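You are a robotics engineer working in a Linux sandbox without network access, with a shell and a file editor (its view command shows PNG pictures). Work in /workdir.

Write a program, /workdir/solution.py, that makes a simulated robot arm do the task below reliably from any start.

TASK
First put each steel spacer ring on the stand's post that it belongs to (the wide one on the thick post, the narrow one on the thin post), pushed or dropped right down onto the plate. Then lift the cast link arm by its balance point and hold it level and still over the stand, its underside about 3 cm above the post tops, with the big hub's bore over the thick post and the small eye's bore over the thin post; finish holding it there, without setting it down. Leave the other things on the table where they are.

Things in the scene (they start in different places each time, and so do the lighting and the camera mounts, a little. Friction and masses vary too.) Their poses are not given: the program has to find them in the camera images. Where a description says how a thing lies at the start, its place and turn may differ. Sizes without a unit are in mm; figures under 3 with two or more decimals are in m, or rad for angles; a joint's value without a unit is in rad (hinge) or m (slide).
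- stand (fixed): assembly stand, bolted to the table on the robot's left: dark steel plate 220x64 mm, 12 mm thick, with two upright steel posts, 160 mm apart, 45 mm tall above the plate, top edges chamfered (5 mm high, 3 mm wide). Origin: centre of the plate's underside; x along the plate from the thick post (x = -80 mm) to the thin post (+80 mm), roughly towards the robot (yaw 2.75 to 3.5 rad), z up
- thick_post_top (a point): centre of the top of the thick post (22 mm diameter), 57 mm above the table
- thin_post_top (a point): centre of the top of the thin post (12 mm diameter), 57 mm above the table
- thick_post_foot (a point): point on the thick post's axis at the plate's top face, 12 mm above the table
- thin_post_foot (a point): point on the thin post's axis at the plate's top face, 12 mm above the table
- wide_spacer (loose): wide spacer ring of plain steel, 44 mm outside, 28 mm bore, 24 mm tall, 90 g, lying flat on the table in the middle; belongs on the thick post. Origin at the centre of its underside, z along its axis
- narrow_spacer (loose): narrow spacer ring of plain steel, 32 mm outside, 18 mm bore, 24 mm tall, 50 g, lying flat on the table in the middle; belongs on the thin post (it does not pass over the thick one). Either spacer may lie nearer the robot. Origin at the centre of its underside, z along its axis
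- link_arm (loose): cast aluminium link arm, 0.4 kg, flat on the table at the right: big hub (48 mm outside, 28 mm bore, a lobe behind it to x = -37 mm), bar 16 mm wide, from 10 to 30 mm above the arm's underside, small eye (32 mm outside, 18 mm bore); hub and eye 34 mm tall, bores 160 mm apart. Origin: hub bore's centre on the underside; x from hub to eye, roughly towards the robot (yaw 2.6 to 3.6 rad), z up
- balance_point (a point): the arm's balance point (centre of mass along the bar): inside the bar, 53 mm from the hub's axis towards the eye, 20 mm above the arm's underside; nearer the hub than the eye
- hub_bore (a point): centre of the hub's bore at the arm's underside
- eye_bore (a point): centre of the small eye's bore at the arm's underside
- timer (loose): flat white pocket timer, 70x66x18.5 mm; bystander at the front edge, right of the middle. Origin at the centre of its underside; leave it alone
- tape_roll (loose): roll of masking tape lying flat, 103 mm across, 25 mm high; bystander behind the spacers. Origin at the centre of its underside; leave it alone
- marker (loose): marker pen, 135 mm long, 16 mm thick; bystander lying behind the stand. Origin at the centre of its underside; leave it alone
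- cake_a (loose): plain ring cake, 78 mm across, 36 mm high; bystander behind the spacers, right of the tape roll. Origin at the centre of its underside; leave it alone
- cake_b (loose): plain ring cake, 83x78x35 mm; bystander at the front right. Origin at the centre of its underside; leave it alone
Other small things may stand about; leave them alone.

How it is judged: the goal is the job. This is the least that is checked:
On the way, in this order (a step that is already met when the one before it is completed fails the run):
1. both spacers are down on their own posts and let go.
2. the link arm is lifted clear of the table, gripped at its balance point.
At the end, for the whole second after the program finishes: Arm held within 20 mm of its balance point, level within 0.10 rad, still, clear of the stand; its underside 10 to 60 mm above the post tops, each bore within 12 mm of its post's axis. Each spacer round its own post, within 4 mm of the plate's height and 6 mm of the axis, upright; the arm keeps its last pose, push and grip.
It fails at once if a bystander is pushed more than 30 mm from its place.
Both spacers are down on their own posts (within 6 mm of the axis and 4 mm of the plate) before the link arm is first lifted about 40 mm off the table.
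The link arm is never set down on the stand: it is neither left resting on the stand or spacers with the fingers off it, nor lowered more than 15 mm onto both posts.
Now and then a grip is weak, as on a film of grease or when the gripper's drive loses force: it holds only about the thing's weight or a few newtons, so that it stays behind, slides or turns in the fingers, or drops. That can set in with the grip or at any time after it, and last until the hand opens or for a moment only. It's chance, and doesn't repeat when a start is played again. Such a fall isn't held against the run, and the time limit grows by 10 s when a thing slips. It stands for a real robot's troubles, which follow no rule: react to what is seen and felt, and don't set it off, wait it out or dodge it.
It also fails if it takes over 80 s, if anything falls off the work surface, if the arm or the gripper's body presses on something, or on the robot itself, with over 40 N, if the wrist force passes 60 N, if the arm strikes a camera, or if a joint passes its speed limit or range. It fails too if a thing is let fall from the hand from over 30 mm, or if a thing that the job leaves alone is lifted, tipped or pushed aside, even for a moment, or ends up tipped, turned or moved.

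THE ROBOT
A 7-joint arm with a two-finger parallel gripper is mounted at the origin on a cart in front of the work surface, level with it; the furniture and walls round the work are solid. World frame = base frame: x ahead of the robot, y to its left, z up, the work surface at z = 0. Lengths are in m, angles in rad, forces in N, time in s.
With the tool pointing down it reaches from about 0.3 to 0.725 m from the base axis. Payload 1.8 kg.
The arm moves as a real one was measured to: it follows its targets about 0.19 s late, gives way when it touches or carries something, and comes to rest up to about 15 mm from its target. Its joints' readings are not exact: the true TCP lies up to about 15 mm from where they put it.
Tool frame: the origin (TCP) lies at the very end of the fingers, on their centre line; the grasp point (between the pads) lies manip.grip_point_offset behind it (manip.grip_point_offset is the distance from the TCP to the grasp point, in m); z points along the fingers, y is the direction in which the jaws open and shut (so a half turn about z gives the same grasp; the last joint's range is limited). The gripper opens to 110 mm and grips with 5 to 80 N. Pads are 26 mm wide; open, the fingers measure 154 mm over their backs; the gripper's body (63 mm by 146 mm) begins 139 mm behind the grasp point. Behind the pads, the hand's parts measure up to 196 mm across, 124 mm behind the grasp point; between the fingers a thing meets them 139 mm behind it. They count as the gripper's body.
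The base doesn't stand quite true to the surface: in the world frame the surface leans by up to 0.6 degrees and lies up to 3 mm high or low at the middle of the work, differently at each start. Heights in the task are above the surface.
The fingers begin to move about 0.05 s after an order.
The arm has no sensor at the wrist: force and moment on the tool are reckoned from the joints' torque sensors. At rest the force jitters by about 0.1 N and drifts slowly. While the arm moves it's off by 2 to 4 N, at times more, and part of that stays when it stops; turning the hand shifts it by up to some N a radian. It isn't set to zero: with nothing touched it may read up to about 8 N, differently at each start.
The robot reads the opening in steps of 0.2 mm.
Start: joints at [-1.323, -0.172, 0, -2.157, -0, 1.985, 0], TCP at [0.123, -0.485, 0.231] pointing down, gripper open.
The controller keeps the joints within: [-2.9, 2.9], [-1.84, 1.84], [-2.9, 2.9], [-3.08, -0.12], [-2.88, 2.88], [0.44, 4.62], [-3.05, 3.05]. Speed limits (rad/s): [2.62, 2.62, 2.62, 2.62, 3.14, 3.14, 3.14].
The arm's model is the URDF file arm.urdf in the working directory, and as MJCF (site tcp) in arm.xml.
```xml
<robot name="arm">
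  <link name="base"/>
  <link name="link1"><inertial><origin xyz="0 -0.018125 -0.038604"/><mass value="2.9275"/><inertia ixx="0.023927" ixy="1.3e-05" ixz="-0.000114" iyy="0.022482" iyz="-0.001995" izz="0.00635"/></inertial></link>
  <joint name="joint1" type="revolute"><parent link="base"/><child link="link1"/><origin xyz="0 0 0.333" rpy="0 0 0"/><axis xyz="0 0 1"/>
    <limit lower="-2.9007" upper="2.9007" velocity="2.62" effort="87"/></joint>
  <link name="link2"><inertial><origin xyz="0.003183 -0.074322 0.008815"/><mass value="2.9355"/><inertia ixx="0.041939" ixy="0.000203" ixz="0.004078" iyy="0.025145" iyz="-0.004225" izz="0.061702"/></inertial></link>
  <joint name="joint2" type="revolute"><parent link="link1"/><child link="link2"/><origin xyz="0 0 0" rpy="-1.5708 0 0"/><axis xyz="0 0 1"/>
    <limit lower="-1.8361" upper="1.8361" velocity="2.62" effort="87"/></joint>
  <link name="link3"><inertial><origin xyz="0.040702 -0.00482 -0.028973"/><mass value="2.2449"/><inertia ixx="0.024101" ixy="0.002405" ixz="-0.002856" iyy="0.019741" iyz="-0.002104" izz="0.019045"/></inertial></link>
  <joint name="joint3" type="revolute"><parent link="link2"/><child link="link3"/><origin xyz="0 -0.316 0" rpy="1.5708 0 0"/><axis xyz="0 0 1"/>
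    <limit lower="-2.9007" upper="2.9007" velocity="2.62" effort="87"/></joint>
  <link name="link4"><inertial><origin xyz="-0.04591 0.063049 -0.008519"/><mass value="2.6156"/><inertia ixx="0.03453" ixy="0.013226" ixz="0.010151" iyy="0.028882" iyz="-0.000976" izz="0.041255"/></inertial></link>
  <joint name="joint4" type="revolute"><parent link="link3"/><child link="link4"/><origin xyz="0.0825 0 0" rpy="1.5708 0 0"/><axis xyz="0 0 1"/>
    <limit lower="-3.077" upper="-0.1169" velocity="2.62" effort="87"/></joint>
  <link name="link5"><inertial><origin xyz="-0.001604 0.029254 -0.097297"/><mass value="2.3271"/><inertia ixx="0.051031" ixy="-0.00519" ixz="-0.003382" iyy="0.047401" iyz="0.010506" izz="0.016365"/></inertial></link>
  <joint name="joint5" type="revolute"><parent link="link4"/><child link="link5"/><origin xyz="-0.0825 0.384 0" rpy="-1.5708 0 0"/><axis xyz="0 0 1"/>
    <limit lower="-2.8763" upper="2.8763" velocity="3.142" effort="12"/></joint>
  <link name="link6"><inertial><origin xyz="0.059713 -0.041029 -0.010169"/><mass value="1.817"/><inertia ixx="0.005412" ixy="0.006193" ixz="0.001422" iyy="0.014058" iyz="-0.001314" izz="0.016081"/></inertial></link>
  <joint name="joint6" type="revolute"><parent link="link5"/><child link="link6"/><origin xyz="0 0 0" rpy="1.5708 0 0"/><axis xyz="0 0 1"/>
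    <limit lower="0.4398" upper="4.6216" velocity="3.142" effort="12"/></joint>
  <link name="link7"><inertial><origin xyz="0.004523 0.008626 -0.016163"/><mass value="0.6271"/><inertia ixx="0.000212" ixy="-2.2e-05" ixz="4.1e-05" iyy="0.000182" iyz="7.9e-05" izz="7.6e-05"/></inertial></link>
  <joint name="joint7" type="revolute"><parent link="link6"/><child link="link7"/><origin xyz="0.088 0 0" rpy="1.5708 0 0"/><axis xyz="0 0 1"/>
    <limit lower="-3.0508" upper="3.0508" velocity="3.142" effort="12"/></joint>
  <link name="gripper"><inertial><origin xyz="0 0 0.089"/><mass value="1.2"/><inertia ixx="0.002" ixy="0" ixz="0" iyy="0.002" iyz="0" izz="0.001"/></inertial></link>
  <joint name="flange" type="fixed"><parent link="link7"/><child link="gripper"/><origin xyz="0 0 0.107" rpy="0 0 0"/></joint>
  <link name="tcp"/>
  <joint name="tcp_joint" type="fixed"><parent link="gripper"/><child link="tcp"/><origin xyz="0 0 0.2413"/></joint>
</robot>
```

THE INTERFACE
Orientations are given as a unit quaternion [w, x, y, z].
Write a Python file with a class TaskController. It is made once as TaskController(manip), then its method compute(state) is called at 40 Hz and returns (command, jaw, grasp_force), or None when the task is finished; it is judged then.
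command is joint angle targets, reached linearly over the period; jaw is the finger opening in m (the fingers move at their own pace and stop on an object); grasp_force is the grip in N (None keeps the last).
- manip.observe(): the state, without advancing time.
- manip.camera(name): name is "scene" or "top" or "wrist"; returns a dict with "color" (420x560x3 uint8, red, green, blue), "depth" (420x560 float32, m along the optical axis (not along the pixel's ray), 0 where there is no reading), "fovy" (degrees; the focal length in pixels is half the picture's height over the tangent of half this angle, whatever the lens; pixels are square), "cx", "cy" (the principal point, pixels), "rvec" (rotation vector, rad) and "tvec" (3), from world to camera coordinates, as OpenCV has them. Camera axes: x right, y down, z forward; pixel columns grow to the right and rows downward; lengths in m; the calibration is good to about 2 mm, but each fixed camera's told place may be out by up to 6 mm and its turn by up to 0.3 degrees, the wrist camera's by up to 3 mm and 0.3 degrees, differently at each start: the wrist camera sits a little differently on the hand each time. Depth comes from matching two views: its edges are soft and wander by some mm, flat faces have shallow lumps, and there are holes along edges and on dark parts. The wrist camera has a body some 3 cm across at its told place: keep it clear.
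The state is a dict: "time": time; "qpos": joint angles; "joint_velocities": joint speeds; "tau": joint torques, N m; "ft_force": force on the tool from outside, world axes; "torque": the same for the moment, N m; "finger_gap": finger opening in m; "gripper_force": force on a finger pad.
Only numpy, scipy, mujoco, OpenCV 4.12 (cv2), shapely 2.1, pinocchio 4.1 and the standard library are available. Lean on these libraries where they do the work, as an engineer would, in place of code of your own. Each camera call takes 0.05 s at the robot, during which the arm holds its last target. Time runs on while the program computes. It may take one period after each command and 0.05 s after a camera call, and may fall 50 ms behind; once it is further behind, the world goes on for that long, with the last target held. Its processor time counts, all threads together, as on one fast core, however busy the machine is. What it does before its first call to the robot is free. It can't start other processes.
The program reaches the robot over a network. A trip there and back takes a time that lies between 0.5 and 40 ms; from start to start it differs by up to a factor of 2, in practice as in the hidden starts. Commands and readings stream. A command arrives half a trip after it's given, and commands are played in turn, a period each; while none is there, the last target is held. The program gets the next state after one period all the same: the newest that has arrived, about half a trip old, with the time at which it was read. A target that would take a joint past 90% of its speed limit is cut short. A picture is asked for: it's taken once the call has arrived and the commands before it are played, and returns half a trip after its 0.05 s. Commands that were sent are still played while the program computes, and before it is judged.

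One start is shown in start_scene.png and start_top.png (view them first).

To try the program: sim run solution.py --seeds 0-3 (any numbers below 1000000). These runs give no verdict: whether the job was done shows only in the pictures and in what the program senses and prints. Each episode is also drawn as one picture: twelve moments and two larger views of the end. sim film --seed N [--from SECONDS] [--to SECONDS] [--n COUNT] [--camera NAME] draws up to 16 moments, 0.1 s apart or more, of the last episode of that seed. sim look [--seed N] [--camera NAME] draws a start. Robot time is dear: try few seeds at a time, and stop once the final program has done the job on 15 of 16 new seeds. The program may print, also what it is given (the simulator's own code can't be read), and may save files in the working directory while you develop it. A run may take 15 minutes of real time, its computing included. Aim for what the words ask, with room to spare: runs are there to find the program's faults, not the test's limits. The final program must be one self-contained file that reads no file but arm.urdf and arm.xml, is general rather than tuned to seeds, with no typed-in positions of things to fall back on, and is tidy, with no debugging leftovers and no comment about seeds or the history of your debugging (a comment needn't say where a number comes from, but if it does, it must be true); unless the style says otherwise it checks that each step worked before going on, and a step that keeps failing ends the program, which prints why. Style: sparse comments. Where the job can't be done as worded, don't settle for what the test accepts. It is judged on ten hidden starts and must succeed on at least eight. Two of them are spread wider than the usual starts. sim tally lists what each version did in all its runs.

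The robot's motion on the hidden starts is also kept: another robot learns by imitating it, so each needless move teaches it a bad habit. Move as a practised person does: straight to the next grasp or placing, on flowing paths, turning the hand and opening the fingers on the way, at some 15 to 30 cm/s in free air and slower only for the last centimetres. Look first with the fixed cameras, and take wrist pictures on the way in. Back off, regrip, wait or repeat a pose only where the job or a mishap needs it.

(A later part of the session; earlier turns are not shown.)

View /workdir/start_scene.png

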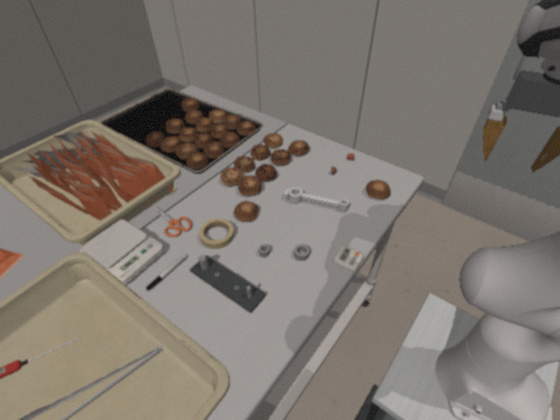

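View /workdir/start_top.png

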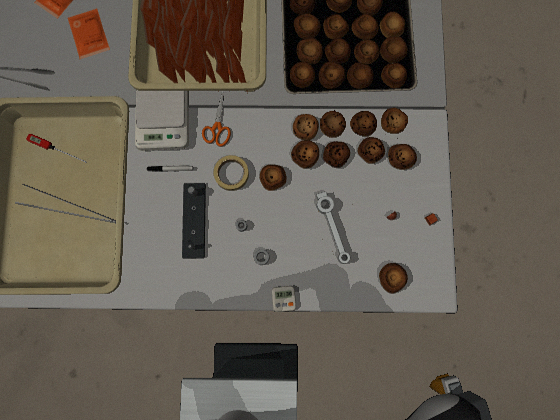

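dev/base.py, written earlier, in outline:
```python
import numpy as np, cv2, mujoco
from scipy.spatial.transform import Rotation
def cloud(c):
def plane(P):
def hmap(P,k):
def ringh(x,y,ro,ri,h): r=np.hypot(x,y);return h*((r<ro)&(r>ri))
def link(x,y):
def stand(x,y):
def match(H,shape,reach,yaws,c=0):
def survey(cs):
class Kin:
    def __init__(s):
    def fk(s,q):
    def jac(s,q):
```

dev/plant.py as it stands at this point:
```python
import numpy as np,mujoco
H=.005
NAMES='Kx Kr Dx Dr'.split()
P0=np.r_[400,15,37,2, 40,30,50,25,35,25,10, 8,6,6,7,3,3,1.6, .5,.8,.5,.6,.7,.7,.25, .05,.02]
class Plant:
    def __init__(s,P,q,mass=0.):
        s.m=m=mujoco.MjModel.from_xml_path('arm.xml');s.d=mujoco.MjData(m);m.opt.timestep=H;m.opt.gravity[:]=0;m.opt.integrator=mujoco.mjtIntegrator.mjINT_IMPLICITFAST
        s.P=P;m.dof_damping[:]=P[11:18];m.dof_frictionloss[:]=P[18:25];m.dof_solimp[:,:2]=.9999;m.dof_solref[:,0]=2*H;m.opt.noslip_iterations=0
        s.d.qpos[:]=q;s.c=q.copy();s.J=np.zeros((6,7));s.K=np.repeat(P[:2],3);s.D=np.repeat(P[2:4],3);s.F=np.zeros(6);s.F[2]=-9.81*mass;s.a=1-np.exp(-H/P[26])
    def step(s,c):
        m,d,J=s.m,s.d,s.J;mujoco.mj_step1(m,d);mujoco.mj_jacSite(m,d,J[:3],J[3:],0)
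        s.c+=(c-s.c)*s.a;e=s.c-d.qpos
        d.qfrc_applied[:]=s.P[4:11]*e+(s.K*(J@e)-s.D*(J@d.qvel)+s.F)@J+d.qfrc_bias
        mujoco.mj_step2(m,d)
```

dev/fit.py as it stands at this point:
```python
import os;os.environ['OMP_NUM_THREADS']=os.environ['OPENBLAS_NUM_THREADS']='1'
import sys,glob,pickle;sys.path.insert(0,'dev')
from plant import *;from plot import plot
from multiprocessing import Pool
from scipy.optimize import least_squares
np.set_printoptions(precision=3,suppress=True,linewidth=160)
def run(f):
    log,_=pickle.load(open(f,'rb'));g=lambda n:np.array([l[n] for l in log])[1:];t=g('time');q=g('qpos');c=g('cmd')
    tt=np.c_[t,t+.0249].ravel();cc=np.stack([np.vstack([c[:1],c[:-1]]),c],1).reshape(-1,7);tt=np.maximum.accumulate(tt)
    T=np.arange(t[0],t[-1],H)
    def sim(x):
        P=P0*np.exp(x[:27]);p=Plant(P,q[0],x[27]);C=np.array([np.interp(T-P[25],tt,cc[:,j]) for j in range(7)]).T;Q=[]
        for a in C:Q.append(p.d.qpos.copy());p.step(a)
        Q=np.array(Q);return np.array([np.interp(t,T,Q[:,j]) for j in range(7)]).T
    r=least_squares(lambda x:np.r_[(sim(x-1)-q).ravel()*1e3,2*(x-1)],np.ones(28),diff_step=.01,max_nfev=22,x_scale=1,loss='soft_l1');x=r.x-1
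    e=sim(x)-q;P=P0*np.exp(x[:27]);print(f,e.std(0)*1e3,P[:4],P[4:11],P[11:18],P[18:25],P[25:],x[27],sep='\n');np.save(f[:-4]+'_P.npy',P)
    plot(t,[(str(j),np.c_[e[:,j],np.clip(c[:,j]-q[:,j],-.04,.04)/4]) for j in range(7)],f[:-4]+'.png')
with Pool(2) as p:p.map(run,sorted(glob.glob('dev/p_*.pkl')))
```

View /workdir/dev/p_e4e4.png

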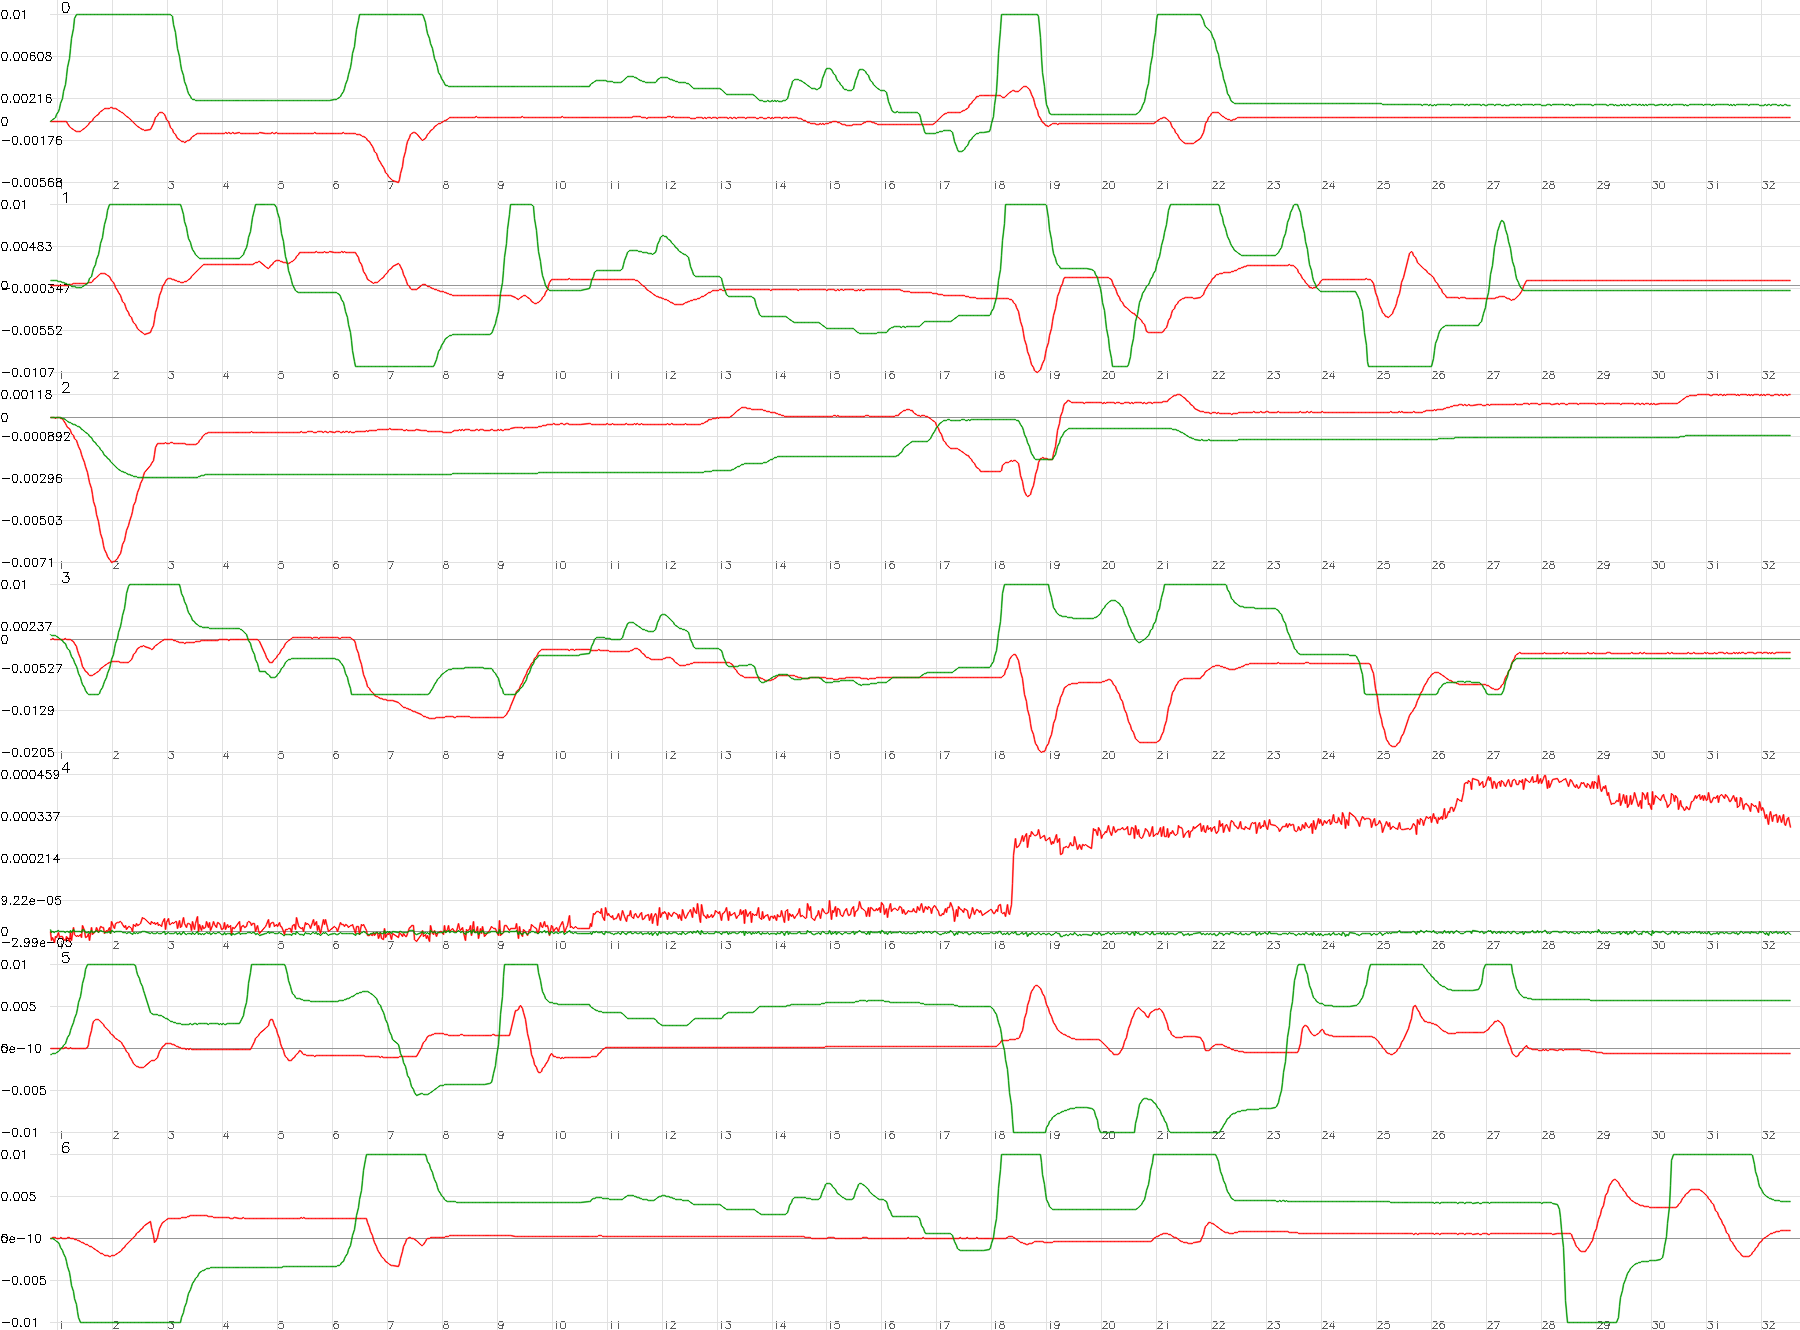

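```bash
cd /workdir; sed -i 's/def __init__(s,P,q,mass=0.):/def __init__(s,P,q,mass=0.,b=0):\n        s.b=b/; s/+d.qfrc_bias/+d.qfrc_bias+s.b/' dev/plant.py
sed -i 's/Plant(P,q\[0\],x\[27\])/Plant(P,q[0],0,x[27:])/; s/np.ones(28)/np.ones(34)/; s/P\[25:\],x\[27\]/P[25:],x[27:]/; s/_P.npy.,P)/_P.npy'"'"',np.r_[P,x[27:]])/; s/2\*(x-1)\]/np.r_[[30]*2,3,3,[10]*7,[2]*23]*(x-1)]/' dev/fit.py; time python dev/fit.py
```

```text
dev/p_e4e4.pkl
[0.946 1.224 1.405 2.884 0.028 1.004 0.765]
[249.194  16.5    15.942   2.102]
[91.979 57.339 23.567 35.812 35.002 46.712 15.558]
[11.704 10.712 10.333  7.179  2.511  3.343  1.793]
[0.998 1.21  0.921 0.94  0.713 1.45  0.468]
[0.067 0.026]
[-0.221  0.204 -0.514  0.534 -0.413  0.231 -0.053]
dev/p_fd34.pkl
[1.284 2.041 1.797 2.86  0.07  1.348 0.901]
[222.774  11.588  17.346   1.613]
[103.166  57.016  11.692  29.828  35.363  50.747  11.03 ]
[11.904  9.698  7.673  6.381  3.316  3.668  1.152]
[0.92  1.312 0.773 0.84  0.799 1.454 0.32 ]
[0.069 0.023]
[-0.35   0.102 -0.456  0.574 -0.203  0.238 -0.044]

real	1m20.228s
user	2m36.094s
sys	0m0.276s
```

```bash
cd /workdir; cat > dev/t5.py <<'E'
import sys,glob,pickle,time;sys.path.insert(0,'dev')
from base import *
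from scipy.optimize import least_squares
np.set_printoptions(precision=1,suppress=True,linewidth=160)
k=Kin();tiles=[]
for n,f in enumerate(sorted(glob.glob('dev/p_*.pkl'))):
    log,pics=pickle.load(open(f,'rb'));r=survey(pics[:2]);a=r['stand'][3];e=np.array([np.cos(a),np.sin(a)])
    for name,c0,top,rm in (('wide',r['wide'][1:3],.024,.018),('narrow',r['narrow'][1:3],.024,.0125),('thick',r['stand'][1:3]-.08*e,.057,0),('thin',r['stand'][1:3]+.08*e,.057,0)):
        print(name,c0*1e3);row=[]
        for i,c in enumerate(pics):
            if c['name']!='wrist':continue
            P=cloud(c);d=np.linalg.norm(P[:,:2]-c0,axis=1);T=P[(d<.12)&(abs(P[:,2])<.02)]
            if len(T)<3000:continue
            A=np.c_[T[:,:2]-c0,np.ones(len(T))];kk=np.array([0,0,np.median(T[:,2])])
            for tol in(.006,.003,.002):m=abs(A@kk-T[:,2])<tol;kk=np.linalg.lstsq(A[m],T[m,2])[0]
            h=P[:,2]-(P[:,:2]-c0)@kk[:2]-kk[2];m=(d<.04)&(abs(h-top)<.005)
            if m.sum()<15:continue
            Q=P[m];cc=Q[:,:2].mean(0)
            if rm:cc=least_squares(lambda c:np.linalg.norm(Q[:,:2]-c,axis=1)-rm,cc).x
            R=cv2.Rodrigues(c['rvec'])[0];pc=-R.T@c['tvec'];v=np.linalg.norm(k.fk(c['before']['qpos'])[0]-k.fk(c['after']['qpos'])[0])/.07
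            print('  ',i,m.sum(),(cc-c0)*1e3,'top',np.round(np.percentile(h[m],[50,90])*1e3,1),'plane',kk*1e3,'cam',(pc-[*cc,0])*1e3,'v %.2f'%v)
            if np.linalg.norm(pc[:2]-cc)<.15 and len(row)<4:
                f_=210/np.tan(np.radians(c['fovy'])/2)
                def pr(X):X=X@R.T+c['tvec'];return X[...,:2]/X[...,2:]*f_+[c['cx'],c['cy']]
                C=np.r_[cc,np.median(Q[:,2])];u=pr(C).astype(int)
                if min(u)<36 or u[0]>520 or u[1]>380:continue
                sl=np.s_[u[1]-35:u[1]+35,u[0]-35:u[0]+35];D=c['depth'][sl];z0=(R@C+c['tvec'])[2]
                o=[cv2.resize(im,None,fx=4,fy=4,interpolation=0) for im in(np.clip(c['color'][sl][...,::-1]*1.8,0,255).astype('u1'),cv2.applyColorMap(np.clip((z0-D+.03)/.04*255,0,255).astype('u1'),2))]
                for rad in ({.018:(.014,.022),.0125:(.009,.016)}.get(rm,(.008 if name=='thick' else .003,))):
                    for t in np.arange(0,6.28,.3):
                        w=(pr(C+[rad*np.cos(t),rad*np.sin(t),0])-u+35.5)*4
                        for im in o:cv2.circle(im,tuple(w.astype(int)),1,(255,0,255),-1)
                row.append(np.hstack(o))
        while len(row)<4:row.append(np.zeros((280,560,3),'u1'))
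        tiles.append(np.hstack(row))
cv2.imwrite('dev/v.png',np.vstack(tiles[:6]))
E
python dev/t5.py
```

View /workdir/dev/v.png

```text
wide [ 464. -134.]
   3 797 [  2.8 -15.8] top [23.2 24.5] plane [-13.1 -16.4   2.2] cam [ -12.7 -254.4  376.4] v 0.27
   4 896 [  3.1 -14.9] top [23.3 24.5] plane [-10.8 -17.6   3.2] cam [  91.1 -195.3  344.9] v 0.00
   5 907 [  3.1 -14.7] top [23.4 24.6] plane [-11.  -17.6   3.2] cam [  92.3 -196.3  339.9] v 0.08
   6 1410 [  3.8 -13.6] top [23.3 24.5] plane [-10.8 -16.8   3.3] cam [  94.9 -199.7  283.5] v 0.00
   7 690 [  3.7 -12.6] top [23.3 24.7] plane [ -7.3 -16.    4.6] cam [ 98.9 -99.  308.5] v 0.25
   8 908 [  3.6 -12.1] top [23.5 24.5] plane [ -5.4 -15.    5.5] cam [ 90.8 -30.  330.1] v 0.14
   9 844 [  3.7 -11.9] top [23.5 24.6] plane [ -4.4 -14.4   5.9] cam [ 84.1   8.8 341.9] v 0.00
   10 900 [  3.6 -11.9] top [23.5 24.6] plane [ -4.8 -14.6   5.9] cam [ 81.    9.7 336.1] v 0.07
   11 1383 [  4.1 -10.3] top [23.6 24.7] plane [ -3.8 -13.4   5.9] cam [ 76.5   9.1 272.6] v 0.00
   12 1355 [  4.4 -10.5] top [23.5 24.5] plane [ -4.  -13.3   5.9] cam [ 76.3   9.3 272.6] v 0.00
   13 1408 [  4.3 -10.3] top [23.5 24.5] plane [ -3.9 -13.4   5.9] cam [ 80.   10.2 270.2] v 0.00
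   15 349 [ 4.  -6.3] top [23.3 24.8] plane [  3.6 -12.6   8.6] cam [227.2 273.4 347.7] v 0.22
   19 132 [ 2.6 -6.2] top [21.8 23.4] plane [  3.  -10.8   8.8] cam [ 99.  293.1 342. ] v 0.00
narrow [602.  16.]
   8 845 [  2.1 -17.3] top [23.3 24.6] plane [ -5.3 -15.    2.5] cam [ -45.7 -174.7  330.1] v 0.14
   9 757 [  2.  -17.2] top [23.2 24.5] plane [ -4.2 -14.4   3.2] cam [ -52.2 -135.9  341.9] v 0.00
   10 798 [  2.  -17.1] top [23.2 24.5] plane [ -4.4 -14.4   3.1] cam [ -55.5 -135.1  336.1] v 0.07
   11 1479 [  2.  -15.4] top [23.5 24.6] plane [ -3.9 -13.2   3.3] cam [ -59.3 -135.7  272.6] v 0.00
   12 1495 [  2.1 -15.4] top [23.5 24.6] plane [ -3.9 -13.4   3.3] cam [ -59.5 -135.7  272.6] v 0.00
   13 1472 [  2.1 -15.4] top [23.4 24.7] plane [ -3.6 -13.2   3.4] cam [ -55.8 -134.7  270.2] v 0.00
   14 739 [  3.2 -12.5] top [23.4 24.6] plane [  1.  -13.7   5.4] cam [ 75.4  12.4 284.9] v 0.00
   15 537 [  2.5 -11.8] top [23.1 24.4] plane [  3.9 -13.6   7.1] cam [ 90.7 128.8 347.7] v 0.22
   16 553 [  1.9 -11.3] top [23.2 24.5] plane [  5.9 -13.    7.9] cam [106.3 193.6 345.4] v 0.00
   17 743 [  1.9 -11. ] top [23.3 24.5] plane [  5.9 -13.5   8. ] cam [108.8 194.1 307.7] v 0.00
   18 754 [  2.3 -11.5] top [23.2 24.5] plane [  4.9 -12.    7.9] cam [ 38.9 172.9 323. ] v 0.23
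   19 759 [  2.  -12.3] top [23.3 24.6] plane [  3.9 -10.3   7.8] cam [-38.3 149.1 342. ] v 0.00
   20 1012 [  1.9 -11.4] top [23.2 24.6] plane [ 3.7 -9.4  7.6] cam [-42.7 146.9 308.5] v 0.00
   21 802 [  0.6 -13.8] top [23.2 24.5] plane [  2.7 -10.    7.5] cam [-64.  204.7 308.6] v 0.00
thick [632.2 200.3]
   14 688 [  7.5 -14.4] top [56.4 57.6] plane [  1.  -13.5   3. ] cam [  40.9 -170.   284.9] v 0.00
   15 399 [  7.5 -13.7] top [56.4 57.6] plane [  4.1 -13.4   4.7] cam [ 55.5 -53.5 347.7] v 0.22
   16 359 [  7.6 -12.1] top [56.6 57.6] plane [  5.6 -13.1   5.6] cam [ 70.3  10.1 345.4] v 0.00
   17 497 [  7.5 -11.4] top [56.6 57.5] plane [  5.5 -13.4   5.7] cam [ 73.   10.2 307.7] v 0.00
   18 518 [  6.2 -12.5] top [56.6 57.6] plane [  5.2 -12.    5.8] cam [  4.8 -10.4 323. ] v 0.23
   19 626 [  5.3 -13.6] top [56.6 57.8] plane [  3.9 -10.7   6. ] cam [-71.9 -33.9 342. ] v 0.00
   20 481 [  1.5 -12.7] top [56.2 57.5] plane [ 3.8 -9.8  5.9] cam [-72.5 -36.2 308.5] v 0.00
   21 746 [  3.3 -13.9] top [56.3 57.6] plane [  2.7 -10.1   5.7] cam [-97.   20.4 308.6] v 0.00
   22 642 [  7.2 -12.8] top [56.4 57.6] plane [ 4.6 -9.9  6. ] cam [-102.   -93.3  309. ] v 0.00
thin [479.8 151.7]
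   15 70 [  9.3 -11.5] top [54.8 56.6] plane [  4.1 -13.3   4.8] cam [206.1  -7.1 347.7] v 0.22
   16 61 [  8.5 -10.4] top [55.  56.6] plane [  5.9 -13.4   5.4] cam [221.9  57.  345.4] v 0.00
   17 100 [  7.7 -10.1] top [54.9 56.9] plane [  5.8 -14.    5.5] cam [225.2  57.4 307.7] v 0.00
   18 87 [  8.8 -11.1] top [54.9 57. ] plane [  5.  -12.    5.6] cam [154.6  36.8 323. ] v 0.23
   19 90 [  7.6 -12.6] top [55.7 56.9] plane [  4.  -10.6   5.9] cam [ 78.3  13.8 342. ] v 0.00
   20 134 [ 5.9 -9.7] top [55.4 57.3] plane [ 3.6 -9.6  5.8] cam [ 75.6   9.4 308.5] v 0.00
   21 107 [  3.7 -10.8] top [56.2 59.9] plane [  2.7 -10.3   5.8] cam [ 55.1  65.9 308.6] v 0.00
   22 140 [ 8.4 -7.9] top [55.7 57.7] plane [ 4.7 -9.6  5.8] cam [ 49.3 -49.6 309. ] v 0.00
wide [ 612. -136.]
   3 911 [ -8.8 -12.8] top [23.3 24.5] plane [-0.6 -8.8  5.9] cam [ -60.8 -191.2  380.1] v 0.33
   4 938 [ -6.9 -10.8] top [23.4 24.7] plane [  0.6 -10.2   7.1] cam [  79.7 -111.   345.4] v 0.00
   5 981 [ -7.1 -11. ] top [23.3 24.5] plane [  0.5 -10.3   7. ] cam [  79.9 -110.8  339.9] v 0.07
   6 1442 [ -6.5 -10.4] top [23.4 24.5] plane [  1.  -10.2   7.1] cam [  82.4 -112.8  283.2] v 0.00
   7 705 [-7.  -9.2] top [23.6 24.7] plane [ 3.1 -9.4  8. ] cam [ 95.6 -55.3 310.3] v 0.15
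   8 912 [-6.6 -8.9] top [23.4 24.6] plane [ 4.4 -8.7  8.5] cam [ 95.6 -14.8 331.4] v 0.09
   9 845 [-6.8 -9.5] top [23.4 24.6] plane [ 5.1 -8.2  8.8] cam [ 95.1   7.  342. ] v 0.00
   10 880 [-6.9 -9.1] top [23.5 24.7] plane [ 5.  -8.6  8.8] cam [ 92.1   7.3 335.6] v 0.08
   11 1437 [-6.3 -7.9] top [23.6 24.6] plane [ 5.1 -8.1  8.8] cam [ 87.2   6.9 272.3] v 0.00
   12 1414 [-6.3 -7.9] top [23.6 24.6] plane [ 5.2 -7.8  8.8] cam [ 87.2   6.9 272.3] v 0.00
   13 1412 [-6.4 -7.7] top [23.5 24.6] plane [ 5.3 -8.   8.8] cam [ 91.    7.4 270.5] v 0.00
   14 656 [-8.4 -5.6] top [23.5 24.7] plane [ 7.8 -1.8  9.9] cam [-90.9 131.4 282.8] v 0.00
   15 1020 [-7.8 -6.3] top [23.4 24.6] plane [10.2 -3.7 10.6] cam [ 23.7 192.4 355.1] v 0.25
   16 1005 [-7.6 -5.7] top [23.3 24.6] plane [11.6 -5.6 11.2] cam [113.8 230.6 345.1] v 0.00
   17 1147 [-7.5 -4.6] top [23.2 24.5] plane [11.4 -6.3 11.3] cam [116.3 229.8 307.8] v 0.00
   21 58 [-9.2 -5. ] top [20.6 22.4] plane [ 8.8 -2.  11.4] cam [-51.6 347.5 308.6] v 0.00
narrow [428. -10.]
   3 418 [ -2.8 -10.8] top [22.7 24.1] plane [-1.3 -8.6  4.9] cam [ 117.2 -319.2  380.1] v 0.33
   9 72 [ -8.6 -29.4] top [23.7 25.5] plane [ 5.9 -7.5  6.8] cam [280.9 -99.1 342. ] v 0.00
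   10 52 [  1.2 -10.8] top [23.  25.6] plane [ 5.2 -7.8  6.8] cam [ 268.  -117.   335.6] v 0.08
   14 805 [-1.7 -6.2] top [23.4 24.5] plane [ 7.9 -1.6  8.2] cam [ 86.4   6.  282.8] v 0.00
   15 457 [-1.7 -5.7] top [23.  24.3] plane [10.2 -3.7  8.3] cam [201.7  65.8 355.1] v 0.25
   16 205 [-1.1 -5. ] top [22.7 24.2] plane [11.5 -6.9  8.4] cam [291.2 103.9 345.1] v 0.00
   19 255 [-1.8 -3.6] top [23.2 24.9] plane [12.2 -1.9  9.2] cam [152.4 165.7 341.8] v 0.00
   20 669 [-2.2 -3.7] top [23.1 24.4] plane [11.9 -0.8  9.1] cam [148.1 164.4 308.5] v 0.00
   22 885 [-1.1 -2.1] top [23.3 24.5] plane [15.3 -2.5  9.1] cam [123.1 106.1 309. ] v 0.00
thick [639.9  91.5]
   9 447 [ -2.5 -12.4] top [56.3 57.5] plane [ 5.3 -8.4  7. ] cam [  62.9 -217.4  342. ] v 0.00
   10 450 [ -2.5 -12.8] top [56.  57.4] plane [ 5.  -8.4  7. ] cam [  59.7 -216.4  335.6] v 0.08
   15 432 [-4.1 -8.9] top [56.6 57.7] plane [10.  -3.5 10.1] cam [ -7.9 -32.5 355.1] v 0.25
   16 386 [-2.8 -8.2] top [56.5 57.7] plane [11.3 -5.5 10.2] cam [ 81.    5.6 345.1] v 0.00
   17 489 [-2.7 -7.7] top [56.5 57.4] plane [11.2 -6.  10.3] cam [ 83.5   5.4 307.8] v 0.00
   18 529 [-3.5 -6.6] top [56.6 57.7] plane [12.2 -3.8 11.1] cam [ 15.1  46.1 323.1] v 0.23
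   19 571 [-5.  -6.5] top [56.5 57.8] plane [12.4 -1.9 11.7] cam [-56.4  67.2 341.8] v 0.00
   20 810 [-5.3 -5.8] top [56.5 57.8] plane [12.  -0.8 11.5] cam [-60.7  65.  308.5] v 0.00
   21 610 [-4.7 -6.9] top [56.5 57.7] plane [ 9.4 -1.9 11.1] cam [-84.  121.9 308.6] v 0.00
   22 831 [-5.2 -5.1] top [56.4 57.7] plane [15.  -2.3 12.1] cam [-84.8   7.7 309. ] v 0.00
thin [492.1 152.5]
   14 207 [-3.5 -9.8] top [54.6 57. ] plane [ 7.9 -2.   8.4] cam [  24.2 -152.9  282.8] v 0.00
   16 72 [-1.8 -8. ] top [54.6 56.6] plane [12.5 -4.3  8.3] cam [227.9 -55.6 345.1] v 0.00
   17 74 [-2.3 -6.3] top [54.6 56.7] plane [12.  -4.5  8.3] cam [231.  -57.  307.8] v 0.00
   18 90 [-1.5 -7.8] top [55.1 57.1] plane [12.5 -4.1  9.1] cam [160.9 -13.7 323.1] v 0.23
   19 91 [-2.7 -7.8] top [55.5 57.2] plane [12.4 -1.9  9.8] cam [ 89.2   7.4 341.8] v 0.00
   20 147 [-3.3 -7.1] top [55.3 57.3] plane [12.  -0.9  9.7] cam [ 85.2   5.3 308.5] v 0.00
   21 147 [-2.5 -7.7] top [55.8 57.5] plane [ 8.9 -2.3  9.7] cam [ 61.6  61.5 308.6] v 0.00
   22 144 [-4.5 -4.3] top [55.8 57.7] plane [15.3 -2.3  9.7] cam [ 62.4 -54.2 309. ] v 0.00
```

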